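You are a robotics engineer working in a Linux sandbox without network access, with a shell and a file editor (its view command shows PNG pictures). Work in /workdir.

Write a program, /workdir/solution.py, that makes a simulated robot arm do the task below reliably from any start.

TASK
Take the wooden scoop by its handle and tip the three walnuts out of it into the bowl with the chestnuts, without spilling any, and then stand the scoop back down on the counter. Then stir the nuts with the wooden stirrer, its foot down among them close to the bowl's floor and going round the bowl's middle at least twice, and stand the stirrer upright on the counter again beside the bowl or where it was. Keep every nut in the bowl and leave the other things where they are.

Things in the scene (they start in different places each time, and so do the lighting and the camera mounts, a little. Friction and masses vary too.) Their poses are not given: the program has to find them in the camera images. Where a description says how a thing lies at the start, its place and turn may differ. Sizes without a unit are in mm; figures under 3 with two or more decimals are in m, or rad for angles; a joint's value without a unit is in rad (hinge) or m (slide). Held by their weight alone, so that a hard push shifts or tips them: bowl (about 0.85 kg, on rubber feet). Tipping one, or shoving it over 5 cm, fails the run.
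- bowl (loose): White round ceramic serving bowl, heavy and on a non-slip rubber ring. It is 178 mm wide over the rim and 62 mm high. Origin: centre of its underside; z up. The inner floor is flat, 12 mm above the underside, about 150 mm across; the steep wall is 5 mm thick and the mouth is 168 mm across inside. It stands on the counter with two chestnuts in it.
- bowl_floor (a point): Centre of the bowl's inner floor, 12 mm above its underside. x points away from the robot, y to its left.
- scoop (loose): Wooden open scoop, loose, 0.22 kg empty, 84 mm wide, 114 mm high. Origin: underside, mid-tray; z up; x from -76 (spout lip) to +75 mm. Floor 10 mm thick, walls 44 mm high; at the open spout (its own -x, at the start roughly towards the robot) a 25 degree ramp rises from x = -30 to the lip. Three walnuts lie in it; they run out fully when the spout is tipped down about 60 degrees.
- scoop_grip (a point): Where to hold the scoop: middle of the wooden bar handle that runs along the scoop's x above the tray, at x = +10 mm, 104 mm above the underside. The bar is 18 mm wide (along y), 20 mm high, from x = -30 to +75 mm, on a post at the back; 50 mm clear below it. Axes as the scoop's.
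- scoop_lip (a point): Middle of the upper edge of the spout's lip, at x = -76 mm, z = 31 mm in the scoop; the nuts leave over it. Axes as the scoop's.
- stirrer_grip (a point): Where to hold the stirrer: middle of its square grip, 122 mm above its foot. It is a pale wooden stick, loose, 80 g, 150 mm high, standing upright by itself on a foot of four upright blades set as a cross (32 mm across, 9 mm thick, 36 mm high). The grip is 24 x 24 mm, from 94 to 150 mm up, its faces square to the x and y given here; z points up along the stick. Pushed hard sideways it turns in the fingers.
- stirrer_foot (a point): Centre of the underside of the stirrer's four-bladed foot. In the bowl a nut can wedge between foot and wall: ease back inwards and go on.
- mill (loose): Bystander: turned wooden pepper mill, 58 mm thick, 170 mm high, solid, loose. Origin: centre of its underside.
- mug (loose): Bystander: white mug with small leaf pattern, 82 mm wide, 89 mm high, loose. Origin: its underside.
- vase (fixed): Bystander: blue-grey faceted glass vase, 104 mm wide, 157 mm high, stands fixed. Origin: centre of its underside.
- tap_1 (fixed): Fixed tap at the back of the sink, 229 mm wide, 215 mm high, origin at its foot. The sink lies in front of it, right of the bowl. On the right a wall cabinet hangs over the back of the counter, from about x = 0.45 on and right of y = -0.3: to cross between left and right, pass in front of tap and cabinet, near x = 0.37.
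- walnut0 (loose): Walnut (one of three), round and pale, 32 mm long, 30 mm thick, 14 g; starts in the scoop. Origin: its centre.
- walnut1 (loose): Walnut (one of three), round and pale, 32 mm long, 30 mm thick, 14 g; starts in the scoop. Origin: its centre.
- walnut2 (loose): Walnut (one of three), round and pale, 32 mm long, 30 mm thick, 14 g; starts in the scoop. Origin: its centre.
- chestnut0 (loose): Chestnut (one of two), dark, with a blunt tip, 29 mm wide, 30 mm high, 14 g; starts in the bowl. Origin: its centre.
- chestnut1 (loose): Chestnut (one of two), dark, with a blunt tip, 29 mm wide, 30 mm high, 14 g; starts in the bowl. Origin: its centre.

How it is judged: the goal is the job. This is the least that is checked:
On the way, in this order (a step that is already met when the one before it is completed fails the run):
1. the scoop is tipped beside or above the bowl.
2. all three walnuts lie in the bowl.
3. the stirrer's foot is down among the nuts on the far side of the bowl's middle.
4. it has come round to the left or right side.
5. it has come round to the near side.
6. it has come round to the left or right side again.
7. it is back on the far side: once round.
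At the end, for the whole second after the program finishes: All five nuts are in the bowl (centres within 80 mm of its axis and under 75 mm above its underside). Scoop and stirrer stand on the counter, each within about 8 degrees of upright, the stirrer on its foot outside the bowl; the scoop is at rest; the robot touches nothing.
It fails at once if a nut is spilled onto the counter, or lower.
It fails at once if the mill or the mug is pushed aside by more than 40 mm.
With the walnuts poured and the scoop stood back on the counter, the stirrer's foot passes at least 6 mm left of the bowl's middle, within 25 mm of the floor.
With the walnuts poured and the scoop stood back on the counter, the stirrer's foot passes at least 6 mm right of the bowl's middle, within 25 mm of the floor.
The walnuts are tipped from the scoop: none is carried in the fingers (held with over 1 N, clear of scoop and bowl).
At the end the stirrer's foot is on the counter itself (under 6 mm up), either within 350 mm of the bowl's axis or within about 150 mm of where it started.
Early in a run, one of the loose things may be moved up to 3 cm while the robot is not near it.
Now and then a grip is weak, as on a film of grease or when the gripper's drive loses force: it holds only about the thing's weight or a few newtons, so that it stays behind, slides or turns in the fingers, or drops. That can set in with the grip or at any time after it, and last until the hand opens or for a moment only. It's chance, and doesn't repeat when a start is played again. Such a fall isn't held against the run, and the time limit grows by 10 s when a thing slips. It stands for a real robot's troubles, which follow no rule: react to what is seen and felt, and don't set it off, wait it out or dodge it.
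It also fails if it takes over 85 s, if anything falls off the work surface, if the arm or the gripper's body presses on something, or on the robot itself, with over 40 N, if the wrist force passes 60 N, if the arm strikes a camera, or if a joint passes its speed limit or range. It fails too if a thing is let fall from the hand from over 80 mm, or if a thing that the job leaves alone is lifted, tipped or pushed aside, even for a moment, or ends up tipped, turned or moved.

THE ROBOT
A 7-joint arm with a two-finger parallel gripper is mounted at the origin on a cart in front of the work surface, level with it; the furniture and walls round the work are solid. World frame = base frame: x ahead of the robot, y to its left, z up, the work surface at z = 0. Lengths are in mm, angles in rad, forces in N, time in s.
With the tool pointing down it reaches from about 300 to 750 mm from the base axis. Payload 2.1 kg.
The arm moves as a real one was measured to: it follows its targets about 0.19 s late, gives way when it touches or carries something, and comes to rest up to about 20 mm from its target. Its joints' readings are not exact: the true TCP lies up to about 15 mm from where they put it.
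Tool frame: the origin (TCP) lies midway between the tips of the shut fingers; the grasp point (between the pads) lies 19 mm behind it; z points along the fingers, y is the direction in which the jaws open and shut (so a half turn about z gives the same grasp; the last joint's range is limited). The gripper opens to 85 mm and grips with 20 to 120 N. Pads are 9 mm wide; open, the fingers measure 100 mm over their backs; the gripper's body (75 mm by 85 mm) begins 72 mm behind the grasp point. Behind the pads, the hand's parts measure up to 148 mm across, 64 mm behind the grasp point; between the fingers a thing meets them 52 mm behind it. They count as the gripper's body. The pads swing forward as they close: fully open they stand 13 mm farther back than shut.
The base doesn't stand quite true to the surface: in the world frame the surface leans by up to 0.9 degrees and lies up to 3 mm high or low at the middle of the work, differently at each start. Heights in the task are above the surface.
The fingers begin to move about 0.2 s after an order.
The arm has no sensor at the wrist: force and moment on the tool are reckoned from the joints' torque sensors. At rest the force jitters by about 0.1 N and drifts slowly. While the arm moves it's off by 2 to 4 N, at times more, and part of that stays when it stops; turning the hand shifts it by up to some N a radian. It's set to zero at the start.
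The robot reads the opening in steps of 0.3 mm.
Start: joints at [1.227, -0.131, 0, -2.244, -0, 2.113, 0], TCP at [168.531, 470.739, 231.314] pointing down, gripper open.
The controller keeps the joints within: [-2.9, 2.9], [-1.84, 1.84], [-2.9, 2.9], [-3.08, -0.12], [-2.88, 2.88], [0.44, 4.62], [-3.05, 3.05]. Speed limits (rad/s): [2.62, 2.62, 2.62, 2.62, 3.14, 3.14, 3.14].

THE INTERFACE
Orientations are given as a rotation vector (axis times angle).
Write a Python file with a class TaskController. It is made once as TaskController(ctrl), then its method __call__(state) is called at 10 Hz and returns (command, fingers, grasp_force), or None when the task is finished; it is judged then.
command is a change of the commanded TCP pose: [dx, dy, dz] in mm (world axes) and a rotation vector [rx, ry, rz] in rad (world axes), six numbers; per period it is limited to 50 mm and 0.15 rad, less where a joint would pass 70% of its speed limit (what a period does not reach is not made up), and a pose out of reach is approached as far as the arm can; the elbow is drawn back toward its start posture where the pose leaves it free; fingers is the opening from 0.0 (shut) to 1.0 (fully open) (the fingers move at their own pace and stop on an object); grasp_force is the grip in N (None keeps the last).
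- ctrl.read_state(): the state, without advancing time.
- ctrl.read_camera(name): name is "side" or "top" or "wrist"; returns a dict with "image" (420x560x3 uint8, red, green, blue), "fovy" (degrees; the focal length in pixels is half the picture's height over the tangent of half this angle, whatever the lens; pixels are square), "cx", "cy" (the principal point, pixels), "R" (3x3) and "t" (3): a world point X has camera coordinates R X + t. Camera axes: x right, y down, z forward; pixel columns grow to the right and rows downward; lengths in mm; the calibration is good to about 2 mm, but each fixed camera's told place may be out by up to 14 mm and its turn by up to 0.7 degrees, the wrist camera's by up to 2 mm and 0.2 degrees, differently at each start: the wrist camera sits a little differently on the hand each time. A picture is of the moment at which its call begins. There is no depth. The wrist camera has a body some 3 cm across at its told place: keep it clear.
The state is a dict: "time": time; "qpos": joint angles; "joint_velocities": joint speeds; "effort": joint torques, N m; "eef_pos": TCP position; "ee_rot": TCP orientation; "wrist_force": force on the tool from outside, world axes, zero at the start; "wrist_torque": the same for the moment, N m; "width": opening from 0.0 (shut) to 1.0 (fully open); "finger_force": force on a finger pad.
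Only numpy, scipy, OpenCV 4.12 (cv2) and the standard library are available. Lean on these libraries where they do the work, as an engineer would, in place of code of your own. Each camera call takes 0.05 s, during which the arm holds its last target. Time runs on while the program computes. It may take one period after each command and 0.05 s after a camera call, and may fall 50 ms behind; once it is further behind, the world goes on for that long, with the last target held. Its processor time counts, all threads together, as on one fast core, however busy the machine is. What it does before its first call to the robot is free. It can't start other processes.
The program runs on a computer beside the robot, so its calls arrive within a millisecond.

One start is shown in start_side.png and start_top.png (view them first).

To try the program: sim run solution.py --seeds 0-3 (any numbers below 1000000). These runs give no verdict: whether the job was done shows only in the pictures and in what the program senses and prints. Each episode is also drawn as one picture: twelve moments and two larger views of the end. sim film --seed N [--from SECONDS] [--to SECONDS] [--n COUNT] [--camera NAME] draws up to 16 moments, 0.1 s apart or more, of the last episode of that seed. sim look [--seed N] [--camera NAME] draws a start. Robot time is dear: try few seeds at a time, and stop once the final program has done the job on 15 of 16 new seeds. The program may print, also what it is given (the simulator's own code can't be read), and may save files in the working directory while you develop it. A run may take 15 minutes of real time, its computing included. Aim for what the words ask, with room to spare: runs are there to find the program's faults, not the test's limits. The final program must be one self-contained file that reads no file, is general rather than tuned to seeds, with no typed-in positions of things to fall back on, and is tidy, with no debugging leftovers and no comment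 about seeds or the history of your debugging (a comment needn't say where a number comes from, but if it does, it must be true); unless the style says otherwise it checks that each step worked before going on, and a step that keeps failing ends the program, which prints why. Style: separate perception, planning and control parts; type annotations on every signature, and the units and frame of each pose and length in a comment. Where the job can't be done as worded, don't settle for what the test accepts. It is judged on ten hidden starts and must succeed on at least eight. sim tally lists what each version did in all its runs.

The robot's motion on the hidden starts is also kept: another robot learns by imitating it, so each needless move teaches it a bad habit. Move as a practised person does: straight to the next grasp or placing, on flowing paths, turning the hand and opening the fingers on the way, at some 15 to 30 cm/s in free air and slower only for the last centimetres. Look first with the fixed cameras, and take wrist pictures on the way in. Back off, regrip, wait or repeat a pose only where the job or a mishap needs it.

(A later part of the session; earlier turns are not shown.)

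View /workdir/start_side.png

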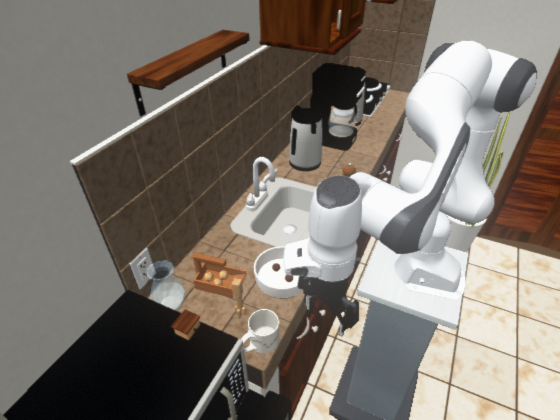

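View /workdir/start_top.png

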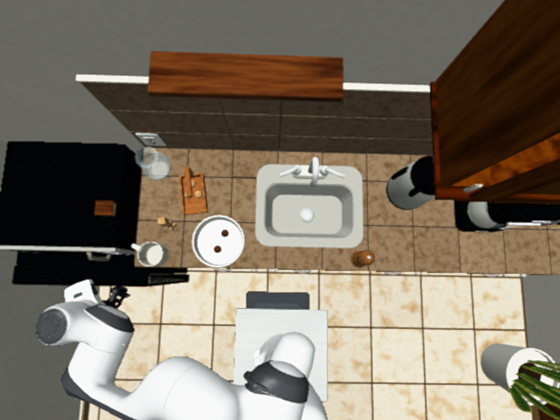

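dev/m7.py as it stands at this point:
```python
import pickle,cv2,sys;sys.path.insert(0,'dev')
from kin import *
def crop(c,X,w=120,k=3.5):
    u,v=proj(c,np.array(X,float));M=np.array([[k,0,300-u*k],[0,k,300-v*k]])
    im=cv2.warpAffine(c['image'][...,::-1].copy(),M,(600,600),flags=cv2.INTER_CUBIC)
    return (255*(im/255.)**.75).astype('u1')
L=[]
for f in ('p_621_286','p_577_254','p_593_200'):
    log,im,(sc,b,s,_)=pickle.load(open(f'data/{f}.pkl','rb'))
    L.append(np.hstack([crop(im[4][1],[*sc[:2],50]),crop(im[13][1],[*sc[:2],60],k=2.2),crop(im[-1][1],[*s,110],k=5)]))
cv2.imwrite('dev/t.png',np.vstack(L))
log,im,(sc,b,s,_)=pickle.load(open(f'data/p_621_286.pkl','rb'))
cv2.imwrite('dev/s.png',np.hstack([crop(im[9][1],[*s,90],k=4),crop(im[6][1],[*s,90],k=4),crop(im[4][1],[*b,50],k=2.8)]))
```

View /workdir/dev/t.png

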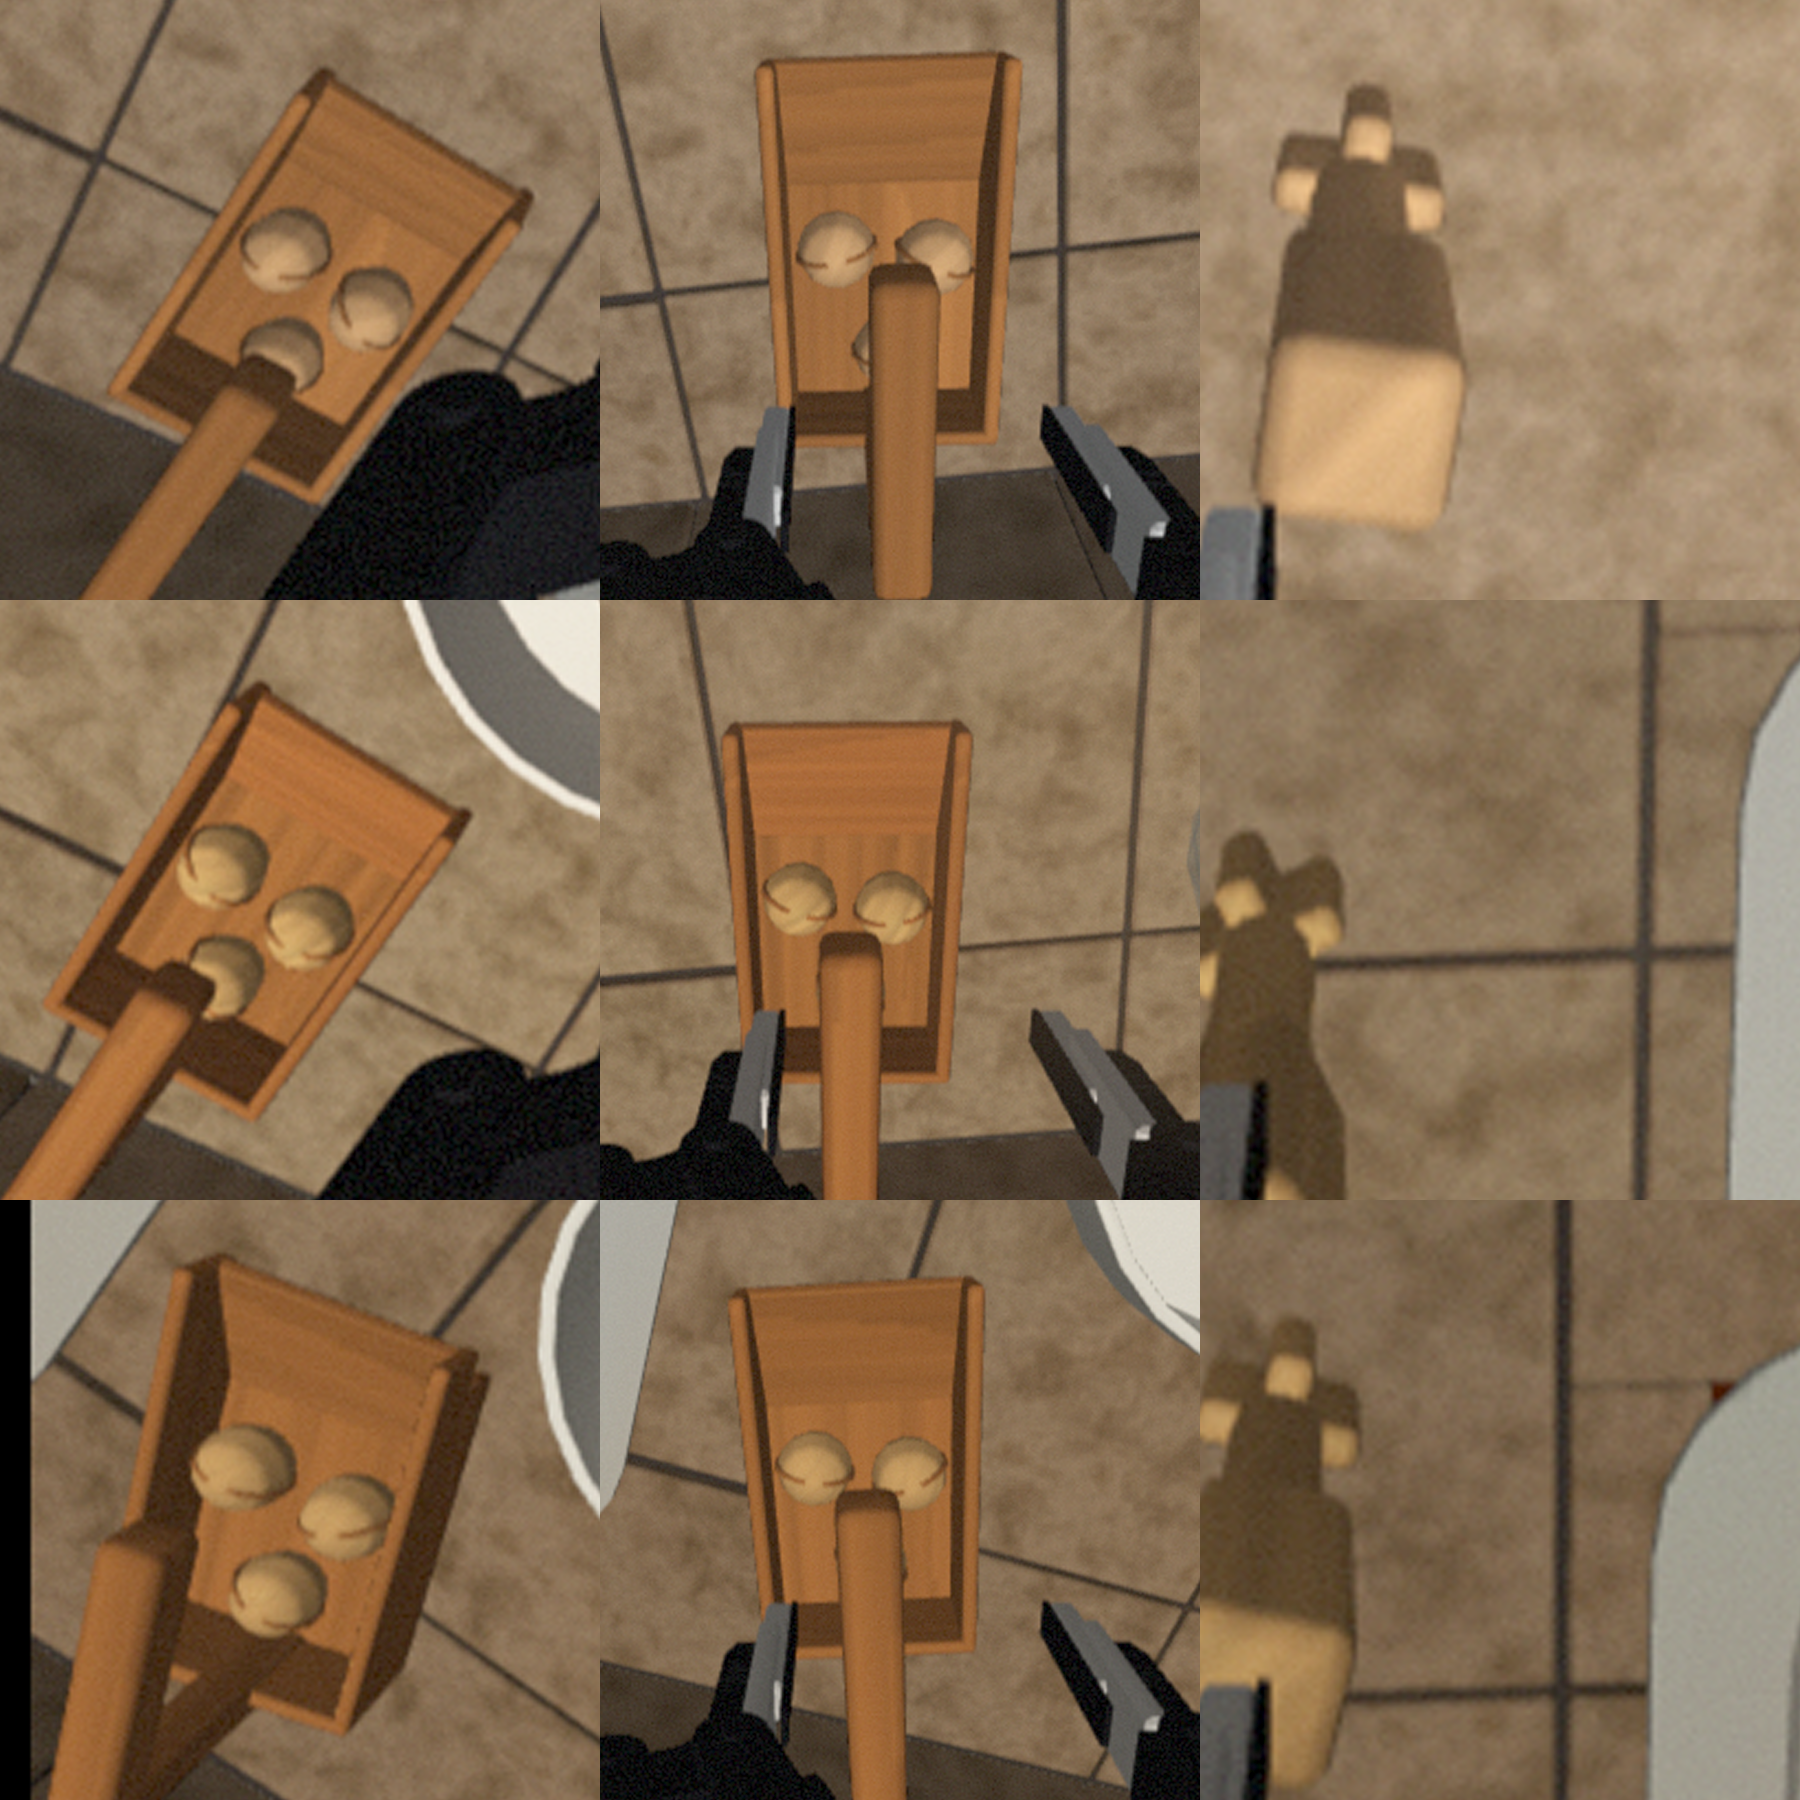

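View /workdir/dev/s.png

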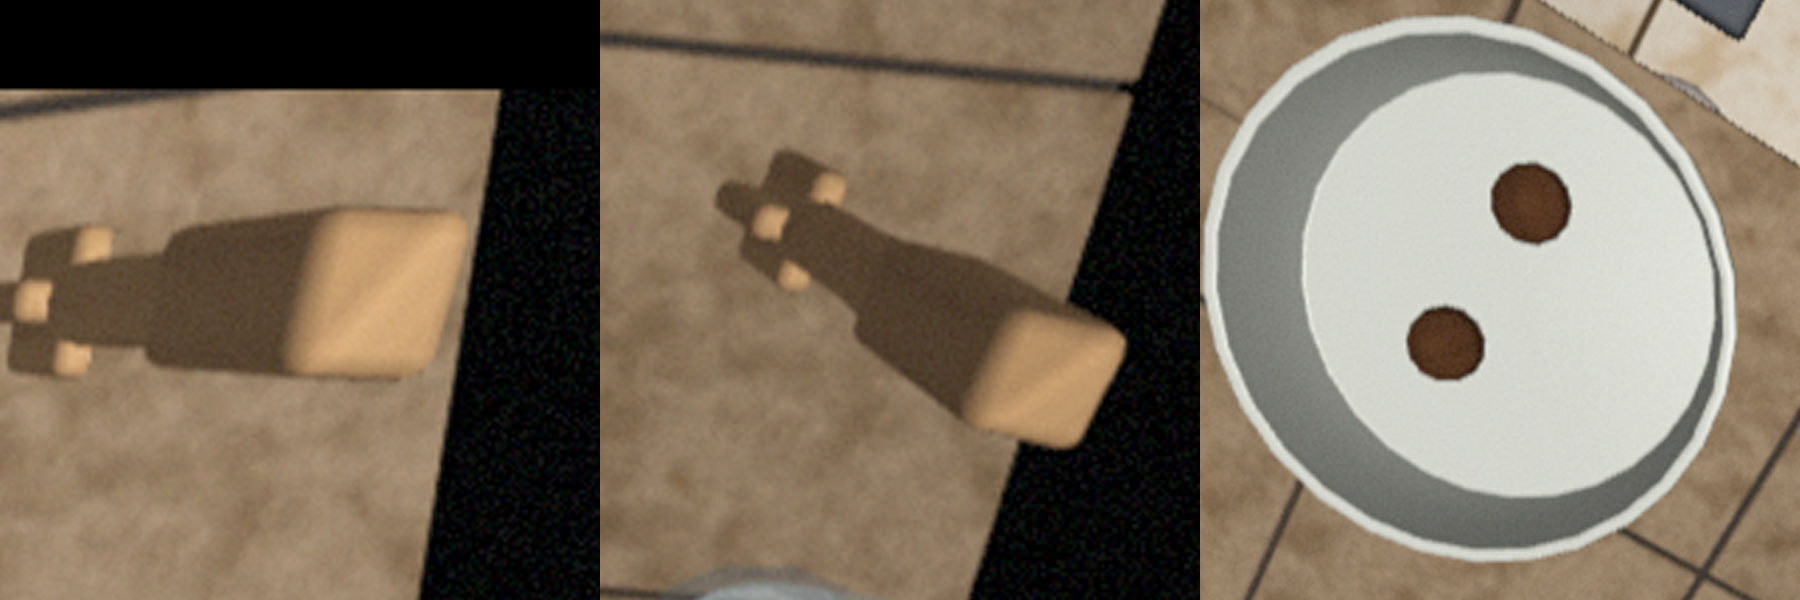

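```bash
cd /workdir; cat > dev/a_head.py <<'E'
"""Tip the walnuts from the scoop into the bowl, then stir them with the stirrer.

Lengths are in mm, angles in rad, forces in N and times in s. A pose is a 4x4 matrix; unless
its comment says otherwise it is given in the world (robot base) frame. The file has four
parts: geometry, perception, planning and control.
"""
from __future__ import annotations

import itertools
from collections import deque
from collections.abc import Callable, Generator, Iterable, Sequence
from dataclasses import dataclass
from typing import Any

import cv2
import numpy as np
from scipy.optimize import least_squares
from scipy.spatial.transform import Rotation

Array = np.ndarray
Pose = np.ndarray

# =============================================================================================
# Geometry
# =============================================================================================

UP = np.array([0.0, 0.0, 1.0])

BOWL_RIM_RADIUS = 89.0  # mm, outside
BOWL_MOUTH_RADIUS = 84.0  # mm, inside
BOWL_HEIGHT = 62.0  # mm above the bowl's underside
BOWL_FLOOR = 12.0  # mm above the bowl's underside
NUT_SIZE = 30.0  # mm
SCOOP_GRIP = np.array([10.0, 0.0, 104.0])  # mm, scoop frame
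SCOOP_LIP = np.array([-76.0, 0.0, 31.0])  # mm, scoop frame
SCOOP_HALF_WIDTH = 42.0  # mm
SCOOP_HEIGHT = 114.0  # mm
STIRRER_GRIP = np.array([0.0, 0.0, 122.0])  # mm, stirrer frame (origin under the foot)
STIRRER_HEIGHT = 150.0  # mm
MILL_RADIUS = 29.0  # mm
MUG_HEIGHT = 89.0  # mm
PAD_SETBACK = 19.0  # mm from the TCP back to the grasp point
FULL_OPENING = 85.0  # mm


def make_pose(position: Iterable[float], yaw: float = 0.0, pitch: float = 0.0) -> Pose:
    """Pose at `position` (mm), turned by `yaw` about z and then by `pitch` about its own y."""
    pose = np.eye(4)
    pose[:3, :3] = Rotation.from_euler("ZY", [yaw, pitch]).as_matrix()
    pose[:3, 3] = list(position)
    return pose


def transform(pose: Pose, points: Array) -> Array:
    """Points (mm) given in the frame `pose`, expressed in the frame that `pose` is given in."""
    return points @ pose[:3, :3].T + pose[:3, 3]


def displaced(pose: Pose, twist: Array) -> Pose:
    """`pose` shifted by twist[:3] (mm) and turned about its origin by twist[3:] (rad)."""
    moved = pose.copy()
    moved[:3, :3] = Rotation.from_rotvec(twist[3:]).as_matrix() @ pose[:3, :3]
    moved[:3, 3] += twist[:3]
    return moved


def shifted(pose: Pose, offset: Array) -> Pose:
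    """`pose` shifted by `offset` (mm, world axes)."""
    return displaced(pose, np.r_[offset, 0.0, 0.0, 0.0])


def twist_between(start: Pose, end: Pose) -> Array:
    """The twist (mm, rad) for which displaced(start, twist) equals `end`."""
    turn = Rotation.from_matrix(end[:3, :3] @ start[:3, :3].T).as_rotvec()
    return np.r_[end[:3, 3] - start[:3, 3], turn]


def pitched(pose: Pose, pivot: Array, angle: float) -> Pose:
    """`pose` turned by `angle` about its own y through `pivot` (mm, its own frame)."""
    return pose @ make_pose(pivot, pitch=angle) @ make_pose(-pivot)


def yaw_of(pose: Pose) -> float:
    """Heading (rad) of the pose's x axis, read from its y axis so that pitch has no effect."""
    return float(np.arctan2(-pose[0, 1], pose[1, 1]))


def tilt_of(pose: Pose) -> float:
    """Angle (rad) between the pose's z axis and the vertical."""
    return float(np.arccos(np.clip(pose[2, 2], -1.0, 1.0)))


def norm(vector: Array) -> float:
    """Length of a vector."""
    return float(np.linalg.norm(vector))


E
cat > dev/b_perc.py <<'E'
# =============================================================================================
# Perception
# =============================================================================================

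class View:
    """One picture (float RGB) with its calibration."""

    def __init__(self, shot: dict[str, Any]) -> None:
        self.rgb = cv2.GaussianBlur(shot["image"].astype(np.float32), (0, 0), 0.7)
        self.rotation = np.asarray(shot["R"])  # world to camera
        self.translation = np.asarray(shot["t"])  # mm, camera frame
        self.centre = np.array([shot["cx"], shot["cy"]])  # px
        self.focal = 0.5 * self.rgb.shape[0] / np.tan(np.radians(shot["fovy"]) / 2)  # px
        self.origin = -self.rotation.T @ self.translation  # mm, world

    def project(self, points: Array) -> Array:
        """Pixels of world points (mm)."""
        local = points @ self.rotation.T + self.translation
        return self.focal * local[..., :2] / np.maximum(local[..., 2:], 1.0) + self.centre

    def back_project(self, pixel: Array, height: float) -> Array:
        """World point (mm) at z = `height` (mm) that is seen at `pixel`."""
        ray = self.rotation.T @ np.r_[(pixel - self.centre) / self.focal, 1.0]
        return self.origin + ray * (height - self.origin[2]) / ray[2]

    def scale_at(self, point: Array) -> float:
        """Pixels per mm at a world point (mm)."""
        return float(self.focal / max((self.rotation @ point + self.translation)[2], 1.0))


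def sample(image: Array, pixels: Array) -> Array:
    """Values of `image` at an (n, m, 2) array of pixels; zero outside the picture."""
    return cv2.remap(image, pixels.astype(np.float32), None, cv2.INTER_LINEAR)


def redness(rgb: Array) -> Array:
    """High on the orange wood of scoop and mill, whether lit or shaded."""
    return 100.0 * np.log((rgb[..., 0] + 4.0) / (rgb[..., 2] + 4.0))


def paleness(rgb: Array) -> Array:
    """High on lit pale wood; low on the counter, on orange wood and on white."""
    return rgb @ np.array([-1.0, 3.2, -2.0], np.float32)


def whiteness(rgb: Array) -> Array:
    """High on lit white."""
    return np.ascontiguousarray(rgb[..., 2])


def box(x: Sequence[float], y: Sequence[float], z: Sequence[float]) -> Array:
    """Corners (mm) of the box with the given extents; a single z makes it a flat face."""
    return np.array(list(itertools.product(x, y, z)), float)


def disc(radius: float, z: float) -> Array:
    """Points (mm) round a level circle about the z axis."""
    angles = np.linspace(0.0, 2 * np.pi, 36, endpoint=False)
    return np.c_[radius * np.cos(angles), radius * np.sin(angles), np.full(angles.size, z)]


@dataclass(frozen=True)
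class Shape:
    """How a thing looks: convex parts (mm, its own frame), listed from the bottom up.

    A part marked True stands out in the picture `cue`; one marked False only hides others.
    """

    parts: tuple[tuple[Array, bool], ...]
    cue: Callable[[Array], Array]
    anchor: Array  # mm, own frame: the point about which pose corrections turn
    spacing: float  # px between outline samples


SCOOP = Shape(
    parts=(
        (box((-69, 75), (-41.6, 41.6), (0, 10)), True),
        (box((-71, 74.6), (-41.6, -36), (10, 43.6)), True),
        (box((-71, 74.6), (36, 41.6), (10, 43.6)), True),
        (box((69, 74.6), (-41.6, 41.6), (10, 43.6)), True),
        (np.r_[box((-76,), (-39, 39), (26, 31)), box((-30,), (-39, 39), (5, 10))], True),
        (box((60, 74), (-8, 8), (10, 94)), True),
        (box((-30, 74.5), (-8.6, 8.6), (94.5, 113.3)), True),
    ),
    cue=redness, anchor=SCOOP_GRIP, spacing=5.0)

STIRRER = Shape(
    parts=(
        (box((-15.5, -8), (-4, 4), (36,)), True),
        (box((8, 15.5), (-4, 4), (36,)), True),
        (box((-4, 4), (-15.5, -8), (36,)), True),
        (box((-4, 4), (8, 15.5), (36,)), True),
        (box((-8, 8), (-8, 8), (36, 94)), False),
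        (box((-12, 12), (-12, 12), (94, 149)), False),
        (box((-11.5, 11.5), (-11.5, 11.5), (149.5,)), True),
    ),
    cue=paleness, anchor=STIRRER_GRIP, spacing=2.5)

BOWL = Shape(parts=((disc(BOWL_RIM_RADIUS, BOWL_HEIGHT), True),),
             cue=whiteness, anchor=BOWL_HEIGHT * UP, spacing=6.0)


@dataclass(frozen=True)
class Sighting:
    """A pose fitted to one picture."""

    pose: Pose  # world
    visible: float  # share of the outline that is in the picture and clear of the black hand
    support: float  # share of the visible outline that lies on an edge in the picture


def paint(view: View, shape: Shape, pose: Pose) -> Array:
    """Mask of the pixels where `shape` at `pose` should stand out."""
    mask = np.zeros(view.rgb.shape[:2], np.uint8)
    for corners, shows in shape.parts:
        pixels = np.clip(view.project(transform(pose, corners)), -2000, 2000)
        hull = cv2.convexHull(np.round(16 * pixels).astype(np.int32))
        cv2.fillConvexPoly(mask, hull, int(shows), shift=4)
    return mask


def outline(view: View, shape: Shape, pose: Pose) -> tuple[Array, Array, float]:
    """Visible outline: world points (mm), outward image normals, and its share of the whole."""
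    points, normals = [], []
    for corners in (transform(pose, part) for part, shows in shape.parts if shows):
        pixels = np.clip(view.project(corners), -2000, 2000)
        hull = cv2.convexHull(pixels.astype(np.float32), returnPoints=False).ravel()
        for a, b in zip(hull, np.roll(hull, -1)):
            side = pixels[b] - pixels[a]
            count = int(norm(side) / shape.spacing)
            if count:
                steps = (np.arange(count)[:, None] + 0.5) / count
                points.append(corners[a] + steps * (corners[b] - corners[a]))
                normals.append(np.tile(np.array([side[1], -side[0]]) / norm(side), (count, 1)))
    if not points:
        return np.empty((0, 3)), np.empty((0, 2)), 0.0
    points, normals = np.concatenate(points), np.concatenate(normals)
    probes = view.project(points)[:, None] + normals[:, None] * np.array([[-2.0], [2.0], [4.0]])
    painted = sample(paint(view, shape, pose), probes)
    framed = sample(np.ones(view.rgb.shape[:2], np.uint8), probes).all(axis=1)
    on_outline = (painted[:, 0] > 0) & (painted[:, 1] == 0)
    lit = sample(view.rgb, probes).max(axis=2) > 24.0
    keep = on_outline & framed & lit[:, 0]
    whole = np.count_nonzero(on_outline | ~framed)
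    return points[keep], normals[keep], np.count_nonzero(keep) / max(whole, 1)


def find_edges(cue: Array, pixels: Array, normals: Array, reach: float) -> tuple[Array, Array]:
    """Offset (px) along each normal of the steepest fall of `cue` in reach, and that fall."""
    offsets = np.arange(-reach - 1.0, reach + 1.25, 0.25)
    profiles = sample(cue, pixels[:, None] + normals[:, None] * offsets[:, None])
    falls = profiles[:, :-8] - profiles[:, 8:]
    return offsets[4:-4][falls.argmax(axis=1)], falls.max(axis=1)


def fit_outline(view: View, cue: Array, shape: Shape, pose: Pose, freedoms: Array,
                reaches: Sequence[float] = (10, 6, 4, 3, 3)) -> Sighting:
    """Pull the outline onto the picture's edges, searching `reaches` px in successive passes.

    Each row of `freedoms` is a twist (mm, rad, world axes) about the shape's anchor by which
    the pose may change; its size is that of a plausible change.
    """
    min_fall = 8.0
    visible = support = 0.0
    for reach in reaches:
        points, normals, visible = outline(view, shape, pose)
        if len(points) < 15:
            return Sighting(pose, 0.0, 0.0)
        pixels = view.project(points)
        offsets, falls = find_edges(cue, pixels, normals, reach)
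        found = falls > min_fall
        anchor = transform(pose, shape.anchor)
        motions = freedoms[:, None, :3] + np.cross(freedoms[:, None, 3:], points - anchor)
        slopes = ((view.project(points + 0.01 * motions) - pixels) * normals).sum(axis=2).T / 0.01
        matrix = np.r_[slopes[found], np.eye(len(freedoms))]
        wanted = np.r_[offsets[found], np.zeros(len(freedoms))]
        step = least_squares(lambda x: matrix @ x - wanted, np.zeros(len(freedoms)),
                             jac=lambda x: matrix.copy(), loss="cauchy", f_scale=reach / 4,
                             ftol=1e-3).x
        support = float(np.mean(found & (np.abs(slopes @ step - offsets) < 1.5)))
        pose = displaced(pose @ make_pose(shape.anchor), step @ freedoms) @ make_pose(-shape.anchor)
    return Sighting(pose, visible, support)


def slide_onto(view: View, cue: Array, shape: Shape, pose: Pose, radius: float) -> Pose:
    """`pose` slid level, by up to `radius` mm, to where the shape stands out best in `cue`."""
    inside = cv2.resize(paint(view, shape, pose), None, fx=0.5, fy=0.5).astype(np.float32)
    ring = cv2.dilate(inside, np.ones((9, 9))) - inside
    if not inside.any() or not ring.any():
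        return pose
    x, y, w, h = cv2.boundingRect((inside + ring).astype(np.uint8))
    kernel = (inside / inside.sum() - ring / ring.sum())[y:y + h, x:x + w]
    top = transform(pose, shape.parts[-1][0].mean(axis=0))
    pad = int(0.5 * radius * view.scale_at(top)) + 1
    small = cv2.resize(cue, None, fx=0.5, fy=0.5, interpolation=cv2.INTER_AREA)
    small = np.pad(np.maximum(small, np.median(small)), pad, mode="median")
    scores = cv2.matchTemplate(small[y:y + h + 2 * pad, x:x + w + 2 * pad], kernel, cv2.TM_CCORR)
    shift = 2.0 * (np.array(cv2.minMaxLoc(scores)[3]) - pad)
    centre = transform(pose, np.concatenate([p for p, _ in shape.parts]).mean(axis=0))
    centre = top if shape is STIRRER else centre
    return shifted(pose, view.back_project(view.project(centre) + shift, centre[2]) - centre)


STANDING = np.diag([20.0, 20.0, 5.0, 0.0, 0.0, 0.3])[[0, 1, 2, 5]]  # shifts and a turn about z


def locate(view: View, shape: Shape, guess: Pose, radius: float,
           turns: Sequence[float] = (0.0,)) -> Sighting:
    """Find a standing thing within `radius` mm of `guess`, trying each of `turns` about z."""
    cue = shape.cue(view.rgb)
    start = slide_onto(view, cue, shape, guess, radius)
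    tries = [fit_outline(view, cue, shape, start @ make_pose((0, 0, 0), turn), STANDING, (10, 5))
             for turn in turns]
    best = max(tries, key=lambda sighting: sighting.support)
    return fit_outline(view, cue, shape, best.pose, STANDING, (4, 3, 3))


E
cat > dev/t1.py <<'E'
import pickle,time,sys
exec(open('dev/a_head.py').read()+open('dev/b_perc.py').read().replace('@dataclass(frozen=True)','@dataclass'))
np.set_printoptions(precision=1,suppress=True,linewidth=170)
def draw(v,shape,pose,k=2.5,S=400):
    P,N,_=outline(v,shape,pose);c=v.project(transform(pose,shape.anchor*.6))
    M=np.array([[k,0,S/2-c[0]*k],[0,k,S/2-c[1]*k]]);im=cv2.warpAffine(v.rgb[...,::-1].astype('u1'),M,(S,S),flags=cv2.INTER_CUBIC)
    for u in v.project(P): cv2.circle(im,tuple(int(round(a)) for a in (u-c)*k+S/2),1,(0,255,0),-1)
    return im
if __name__=='__main__':
  L=[]
  for f in ('p_621_286','p_577_254','p_593_200'):
    log,im,(sc,b,s,_)=pickle.load(open(f'data/{f}.pkl','rb'))
    for name,shape,g,turns in (('scoop',SCOOP,make_pose([*sc[:2],0],sc[2]),(0,)),('bowl',BOWL,make_pose([*b,0]),(0,)),('stir',STIRRER,make_pose([*s,0]),(0,.5,-.5))):
        print(f,name,g[:3,3]);D=[]
        for i,(st,c) in enumerate(im):
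            t=time.process_time();v=View(c)
            u=v.project(transform(g,shape.anchor))
            if not(0<u[0]<560 and -50<u[1]<420): continue
            r=locate(v,shape,g,55,turns)
            print('  ',i,st['eef_pos'],r.pose[:3,3],'%.1f vis %.2f sup %.2f  %.0fms'%(np.degrees(yaw_of(r.pose)),r.visible,r.support,1e3*(time.process_time()-t)))
            if r.support>.6:D.append(draw(v,shape,r.pose,{'scoop':1.6,'bowl':1.6,'stir':3.5}[name]))
        if D:L+=[D[len(D)//2],D[-1]]
  while len(L)%5:L.append(L[0]*0)
  cv2.imwrite('dev/t.png',np.vstack([np.hstack(L[i:i+5]) for i in range(0,len(L),5)]))
E
OMP_NUM_THREADS=1 python3 dev/t1.py
```

View /workdir/dev/t.png

```text
p_621_286 scoop [621.  286.8   0. ]
   4 [380.8 370.5 232. ] [628.6 290.1  18.1] -4.3 vis 1.00 sup 0.74  30ms
   5 [458.  336.3 233.2] [624.8 287.   16.2] -3.9 vis 0.53 sup 0.77  28ms
   6 [527.4 306.8 233.8] [619.5 284.2  15.3] -3.8 vis 0.91 sup 0.80  25ms
   7 [577.4 289.4 232.9] [618.3 282.3  13.6] -3.9 vis 1.00 sup 0.83  28ms
   8 [597.9 283.1 231.8] [618.3 281.5  12.6] -3.8 vis 1.00 sup 0.86  27ms
   9 [597.8 285.4 232.2] [618.5 281.5  12.9] -4.0 vis 1.00 sup 0.88  28ms
   10 [597.2 286.1 229.4] [618.5 281.4  12.8] -3.9 vis 1.00 sup 0.86  27ms
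   11 [604.4 284.1 188.1] [617.9 282.2  12.6] -3.9 vis 1.00 sup 0.84  29ms
   12 [614.2 283.7 140.9] [617.2 283.   12.4] -3.7 vis 0.95 sup 0.83  29ms
   13 [614.3 284.4 137.5] [617.2 283.   12.5] -3.7 vis 0.99 sup 0.77  29ms
   14 [425.9 243.2 248.5] [626.  286.9  11. ] -3.6 vis 0.73 sup 0.92  26ms
   15 [423.8 248.9 248.1] [626.5 287.1  11.2] -3.5 vis 0.66 sup 0.93  26ms
   16 [456.5 322.4 246.7] [639.1 321.5  -6.5] -6.9 vis 0.54 sup 0.47  25ms
   17 [494.2 409.3 239.4] [625.8 285.3  15.3] -4.1 vis 0.66 sup 0.91  24ms
   18 [507.1 432.4 236. ] [626.4 284.2  13.1] -4.6 vis 0.79 sup 0.91  26ms
   19 [505.8 431.7 178. ] [592.3 287.8  12.3] -4.6 vis 0.76 sup 0.45  28ms
p_621_286 bowl [397.5 240.    0. ]
   2 [238.8 440.7 228.6] [401.6 244.   13. ] -2.8 vis 0.52 sup 1.00  22ms
   3 [305.9 406.6 230.1] [387.7 233.2 -17.9] 6.9 vis 1.00 sup 0.29  24ms
   4 [380.8 370.5 232. ] [408.9 235.6  -1.6] -4.8 vis 1.00 sup 0.56  23ms
   5 [458.  336.3 233.2] [408.4 225.1 -14.9] -0.2 vis 0.83 sup 0.48  22ms
   6 [527.4 306.8 233.8] [399.2 231.4   8.6] 0.5 vis 0.52 sup 1.00  21ms
   7 [577.4 289.4 232.9] [398.3 229.3   8.4] 0.1 vis 0.31 sup 1.00  21ms
   14 [425.9 243.2 248.5] [407.9 225.3 -28.6] -0.7 vis 1.00 sup 0.43  21ms
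   15 [423.8 248.9 248.1] [408.1 225.5 -25.8] 2.2 vis 1.00 sup 0.43  20ms
   16 [456.5 322.4 246.7] [400.7 233.4   9.4] 0.1 vis 1.00 sup 1.00  20ms
   17 [494.2 409.3 239.4] [402.9 232.2   9.1] -0.2 vis 0.79 sup 1.00  21ms
   18 [507.1 432.4 236. ] [402.8 232.3  11.2] -1.2 vis 0.49 sup 1.00  19ms
   19 [505.8 431.7 178. ] [402.  233.2  11.6] -2.3 vis 0.41 sup 1.00  21ms
p_621_286 stir [505.  432.5   0. ]
   2 [238.8 440.7 228.6] [508.9 440.3   9.8] -7.9 vis 1.00 sup 0.91  28ms
   3 [305.9 406.6 230.1] [548.1 484.2   0. ] -0.0 vis 0.00 sup 0.00  10ms
   4 [380.8 370.5 232. ] [505.6 436.3   7.1] -5.5 vis 0.72 sup 0.97  28ms
   5 [458.  336.3 233.2] [461.3 423.3   7.2] 0.4 vis 1.00 sup 0.29  32ms
   6 [527.4 306.8 233.8] [500.1 429.    7.1] -5.0 vis 1.00 sup 0.75  29ms
   7 [577.4 289.4 232.9] [499.  426.5   7.6] -4.9 vis 1.00 sup 0.78  30ms
   8 [597.9 283.1 231.8] [498.4 424.7   9.1] -5.6 vis 0.94 sup 0.67  30ms
   9 [597.8 285.4 232.2] [502.2 405.   15.8] -4.8 vis 1.00 sup 0.60  33ms
   10 [597.2 286.1 229.4] [502.  405.8  14.1] -0.6 vis 1.00 sup 0.59  33ms
   11 [604.4 284.1 188.1] [501.2 409.2   7.5] -7.4 vis 0.69 sup 0.55  31ms
   14 [425.9 243.2 248.5] [504.7 416.3   5.1] -5.9 vis 1.00 sup 0.89  29ms
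   15 [423.8 248.9 248.1] [503.8 414.9   7.1] -4.8 vis 1.00 sup 0.89  30ms
   16 [456.5 322.4 246.7] [507.9 414.8   3.4] -6.7 vis 1.00 sup 0.80  32ms
   17 [494.2 409.3 239.4] [511.4 412.4  -3.7] -6.0 vis 1.00 sup 0.95  31ms
   18 [507.1 432.4 236. ] [512.5 411.2  -7.5] -5.9 vis 1.00 sup 0.95  33ms
   19 [505.8 431.7 178. ] [510.3 411.7  -0.7] -7.9 vis 1.00 sup 0.97  31ms
p_577_254 scoop [577.  254.6   0. ]
   4 [362.8 357.4 230.8] [608.1 242.   12.7] -4.1 vis 1.00 sup 0.83  28ms
   5 [427.2 315.7 233.3] [603.9 238.8  11.4] -3.7 vis 0.61 sup 0.82  23ms
   6 [487.5 281.5 233.6] [600.3 235.7   8.6] -3.9 vis 0.73 sup 0.83  26ms
   7 [531.1 257.7 233.6] [597.3 234.    6.4] -3.7 vis 1.00 sup 0.87  25ms
   8 [549.1 249.2 232.8] [596.1 233.4   6.9] -3.8 vis 1.00 sup 0.89  27ms
   9 [549.3 250.6 232.9] [596.5 233.3   6.3] -3.7 vis 1.00 sup 0.88  18ms
   10 [549.2 250.5 230.4] [596.  233.3   7.2] -3.7 vis 0.99 sup 0.90  18ms
   11 [562.4 251.5 188.5] [596.2 233.9   6.2] -3.6 vis 1.00 sup 0.82  18ms
   12 [571.5 251.2 141.9] [595.7 234.6   6.2] -3.6 vis 0.99 sup 0.78  18ms
   13 [571.8 251.6 138.2] [595.6 234.6   6.2] -3.5 vis 0.97 sup 0.79  18ms
   14 [408.2 327.9 247.6] [548.8 215.1   0.5] -19.1 vis 0.51 sup 0.15  18ms
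   15 [407.7 320.9 245.3] [551.4 204.1   5.1] -19.0 vis 0.47 sup 0.15  16ms
   16 [411.  233.8 244.7] [603.3 236.5   8.2] -4.2 vis 0.56 sup 0.95  15ms
   17 [414.2  80.  244. ] [610.4 248.1 -21.9] -6.9 vis 0.66 sup 0.81  15ms
p_577_254 bowl [377.5 325.    0. ]
   0 [168.5 470.4 228.3] [398.6 318.    8.6] -0.1 vis 0.57 sup 0.96  13ms
   1 [186.  463.6 228.1] [398.7 317.3   8.3] -1.8 vis 0.64 sup 0.98  13ms
   2 [233.7 439.2 226.6] [381.4 303.3 -16.8] -5.2 vis 1.00 sup 0.28  14ms
   3 [297.  402.7 228.6] [397.6 312.3   7.4] -0.7 vis 1.00 sup 1.00  13ms
   4 [362.8 357.4 230.8] [396.5 309.1   6.4] 1.8 vis 1.00 sup 1.00  13ms
   5 [427.2 315.7 233.3] [395.1 306.    5.1] 1.9 vis 1.00 sup 1.00  13ms
   6 [487.5 281.5 233.6] [393.7 303.4   4. ] -1.0 vis 0.70 sup 1.00  13ms
   7 [531.1 257.7 233.6] [392.4 301.6   3.1] 0.5 vis 0.50 sup 1.00  13ms
   8 [549.1 249.2 232.8] [392.1 301.1   2.2] 0.8 vis 0.40 sup 1.00  12ms
   9 [549.3 250.6 232.9] [392.2 301.    2.4] 1.4 vis 0.40 sup 1.00  12ms
   10 [549.2 250.5 230.4] [392.1 301.    2.5] 1.2 vis 0.41 sup 1.00  12ms
   14 [408.2 327.9 247.6] [395.6 305.6   5.5] 0.3 vis 1.00 sup 1.00  13ms
   15 [407.7 320.9 245.3] [395.4 305.7   5.4] -0.1 vis 1.00 sup 1.00  13ms
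   16 [411.  233.8 244.7] [392.8 305.    4.5] -1.9 vis 1.00 sup 1.00  15ms
   17 [414.2  80.  244. ] [387.9 303.5   3.2] -0.6 vis 0.65 sup 1.00  12ms
p_577_254 stir [ 405.  -357.5    0. ]
   19 [ 395.  -236.4  243.3] [ 446.6 -398.9    0.8] 24.8 vis 1.00 sup 0.93  19ms
   20 [ 398.2 -333.8  240.1] [ 443.6 -397.    -1.8] -64.3 vis 1.00 sup 0.84  19ms
   21 [ 402.  -354.9  237.4] [ 443.2 -396.6   -3.1] 25.9 vis 1.00 sup 0.71  21ms
   22 [ 403.3 -357.5  178.8] [ 437.9 -395.2    8.8] 26.6 vis 0.85 sup 0.69  23ms
p_593_200 scoop [593.5 200.8   0. ]
   4 [373.2 331.8 230.9] [617.1 197.9   3.1] 20.3 vis 0.97 sup 0.75  17ms
   5 [439.3 278.  233.5] [611.  195.6   5.6] 20.6 vis 1.00 sup 0.88  16ms
   6 [501.9 234.1 234. ] [605.8 192.    7.1] 20.7 vis 0.96 sup 0.90  16ms
   7 [545.8 206.  233.7] [603.9 190.2   8. ] 20.9 vis 0.95 sup 0.85  17ms
   8 [564.2 195.3 232.7] [603.4 189.3   8.1] 21.0 vis 1.00 sup 0.86  16ms
   9 [564.4 197.1 232.8] [603.8 189.4   7.5] 21.0 vis 1.00 sup 0.86  17ms
   10 [564.8 197.1 230.4] [603.6 189.4   7.6] 20.9 vis 1.00 sup 0.85  16ms
   11 [577.9 198.7 188.4] [603.3 190.    7.3] 21.0 vis 1.00 sup 0.81  17ms
   12 [586.7 198.4 141.5] [602.8 190.8   7.3] 21.1 vis 0.99 sup 0.80  17ms
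   13 [587.1 198.8 137.7] [602.7 190.8   7.3] 21.1 vis 0.99 sup 0.80  18ms
   14 [448.9 308.1 247.3] [584.3 175.5 -16.6] 17.7 vis 0.68 sup 0.28  17ms
   15 [447.6 301.8 245. ] [546.5 170.3  -2.9] 19.0 vis 0.75 sup 0.41  16ms
   16 [442.2 216.6 244.7] [619.7 194.1 -19.5] 20.6 vis 0.74 sup 0.86  16ms
   17 [428.3  71.3 244.1] [615.6 139.5  17.1] 2.5 vis 0.63 sup 0.44  17ms
p_593_200 bowl [420.  302.5   0. ]
   1 [186.8 462.4 227.2] [435.3 304.5  12.1] -0.2 vis 0.46 sup 1.00  13ms
   2 [236.8 431.  226.5] [435.5 302.5  10.8] -2.3 vis 0.71 sup 1.00  12ms
   3 [303.  385.2 228.9] [434.7 299.8  10. ] 0.7 vis 1.00 sup 1.00  13ms
   4 [373.2 331.8 230.9] [433.5 296.3   8.8] -0.7 vis 1.00 sup 0.97  13ms
   5 [439.3 278.  233.5] [432.  293.2   7.3] -1.3 vis 1.00 sup 1.00  13ms
   6 [501.9 234.1 234. ] [430.5 290.4   5.8] -1.5 vis 1.00 sup 1.00  13ms
   7 [545.8 206.  233.7] [429.3 288.7   4.7] -0.5 vis 0.76 sup 1.00  14ms
   8 [564.2 195.3 232.7] [428.8 288.1   4.3] 0.9 vis 0.55 sup 1.00  13ms
   9 [564.4 197.1 232.8] [429.  288.1   4.2] -0.2 vis 0.55 sup 1.00  20ms
   10 [564.8 197.1 230.4] [428.9 288.2   4. ] 0.0 vis 0.54 sup 1.00  17ms
   11 [577.9 198.7 188.4] [428.2 288.6   4.5] 1.0 vis 0.38 sup 1.00  16ms
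   14 [448.9 308.1 247.3] [432.8 291.1   7.3] -0.1 vis 1.00 sup 1.00  13ms
   15 [447.6 301.8 245. ] [432.5 291.1   7.4] 0.1 vis 1.00 sup 1.00  14ms
   16 [442.2 216.6 244.7] [430.  290.6   6.4] 0.8 vis 1.00 sup 1.00  13ms
   17 [428.3  71.3 244.1] [425.5 289.8   4.7] -2.1 vis 0.69 sup 1.00  12ms
p_593_200 stir [ 372.5 -340.     0. ]
   18 [406.3 -89.7 241.8] [ 387.5 -380.1   -6.3] 29.5 vis 0.34 sup 0.36  22ms
   19 [ 377.3 -225.3  242.6] [ 389.8 -379.7   -2. ] -11.1 vis 1.00 sup 0.93  19ms
   20 [ 367.6 -317.1  240. ] [ 386.8 -377.7   -5.1] -9.9 vis 1.00 sup 0.94  28ms
   21 [ 368.  -335.9  238.1] [ 385.4 -377.3   -3.6] -10.9 vis 1.00 sup 0.88  25ms
   22 [ 370.8 -339.9  179.3] [ 383.4 -375.7    4.9] -11.6 vis 0.98 sup 0.72  26ms
```

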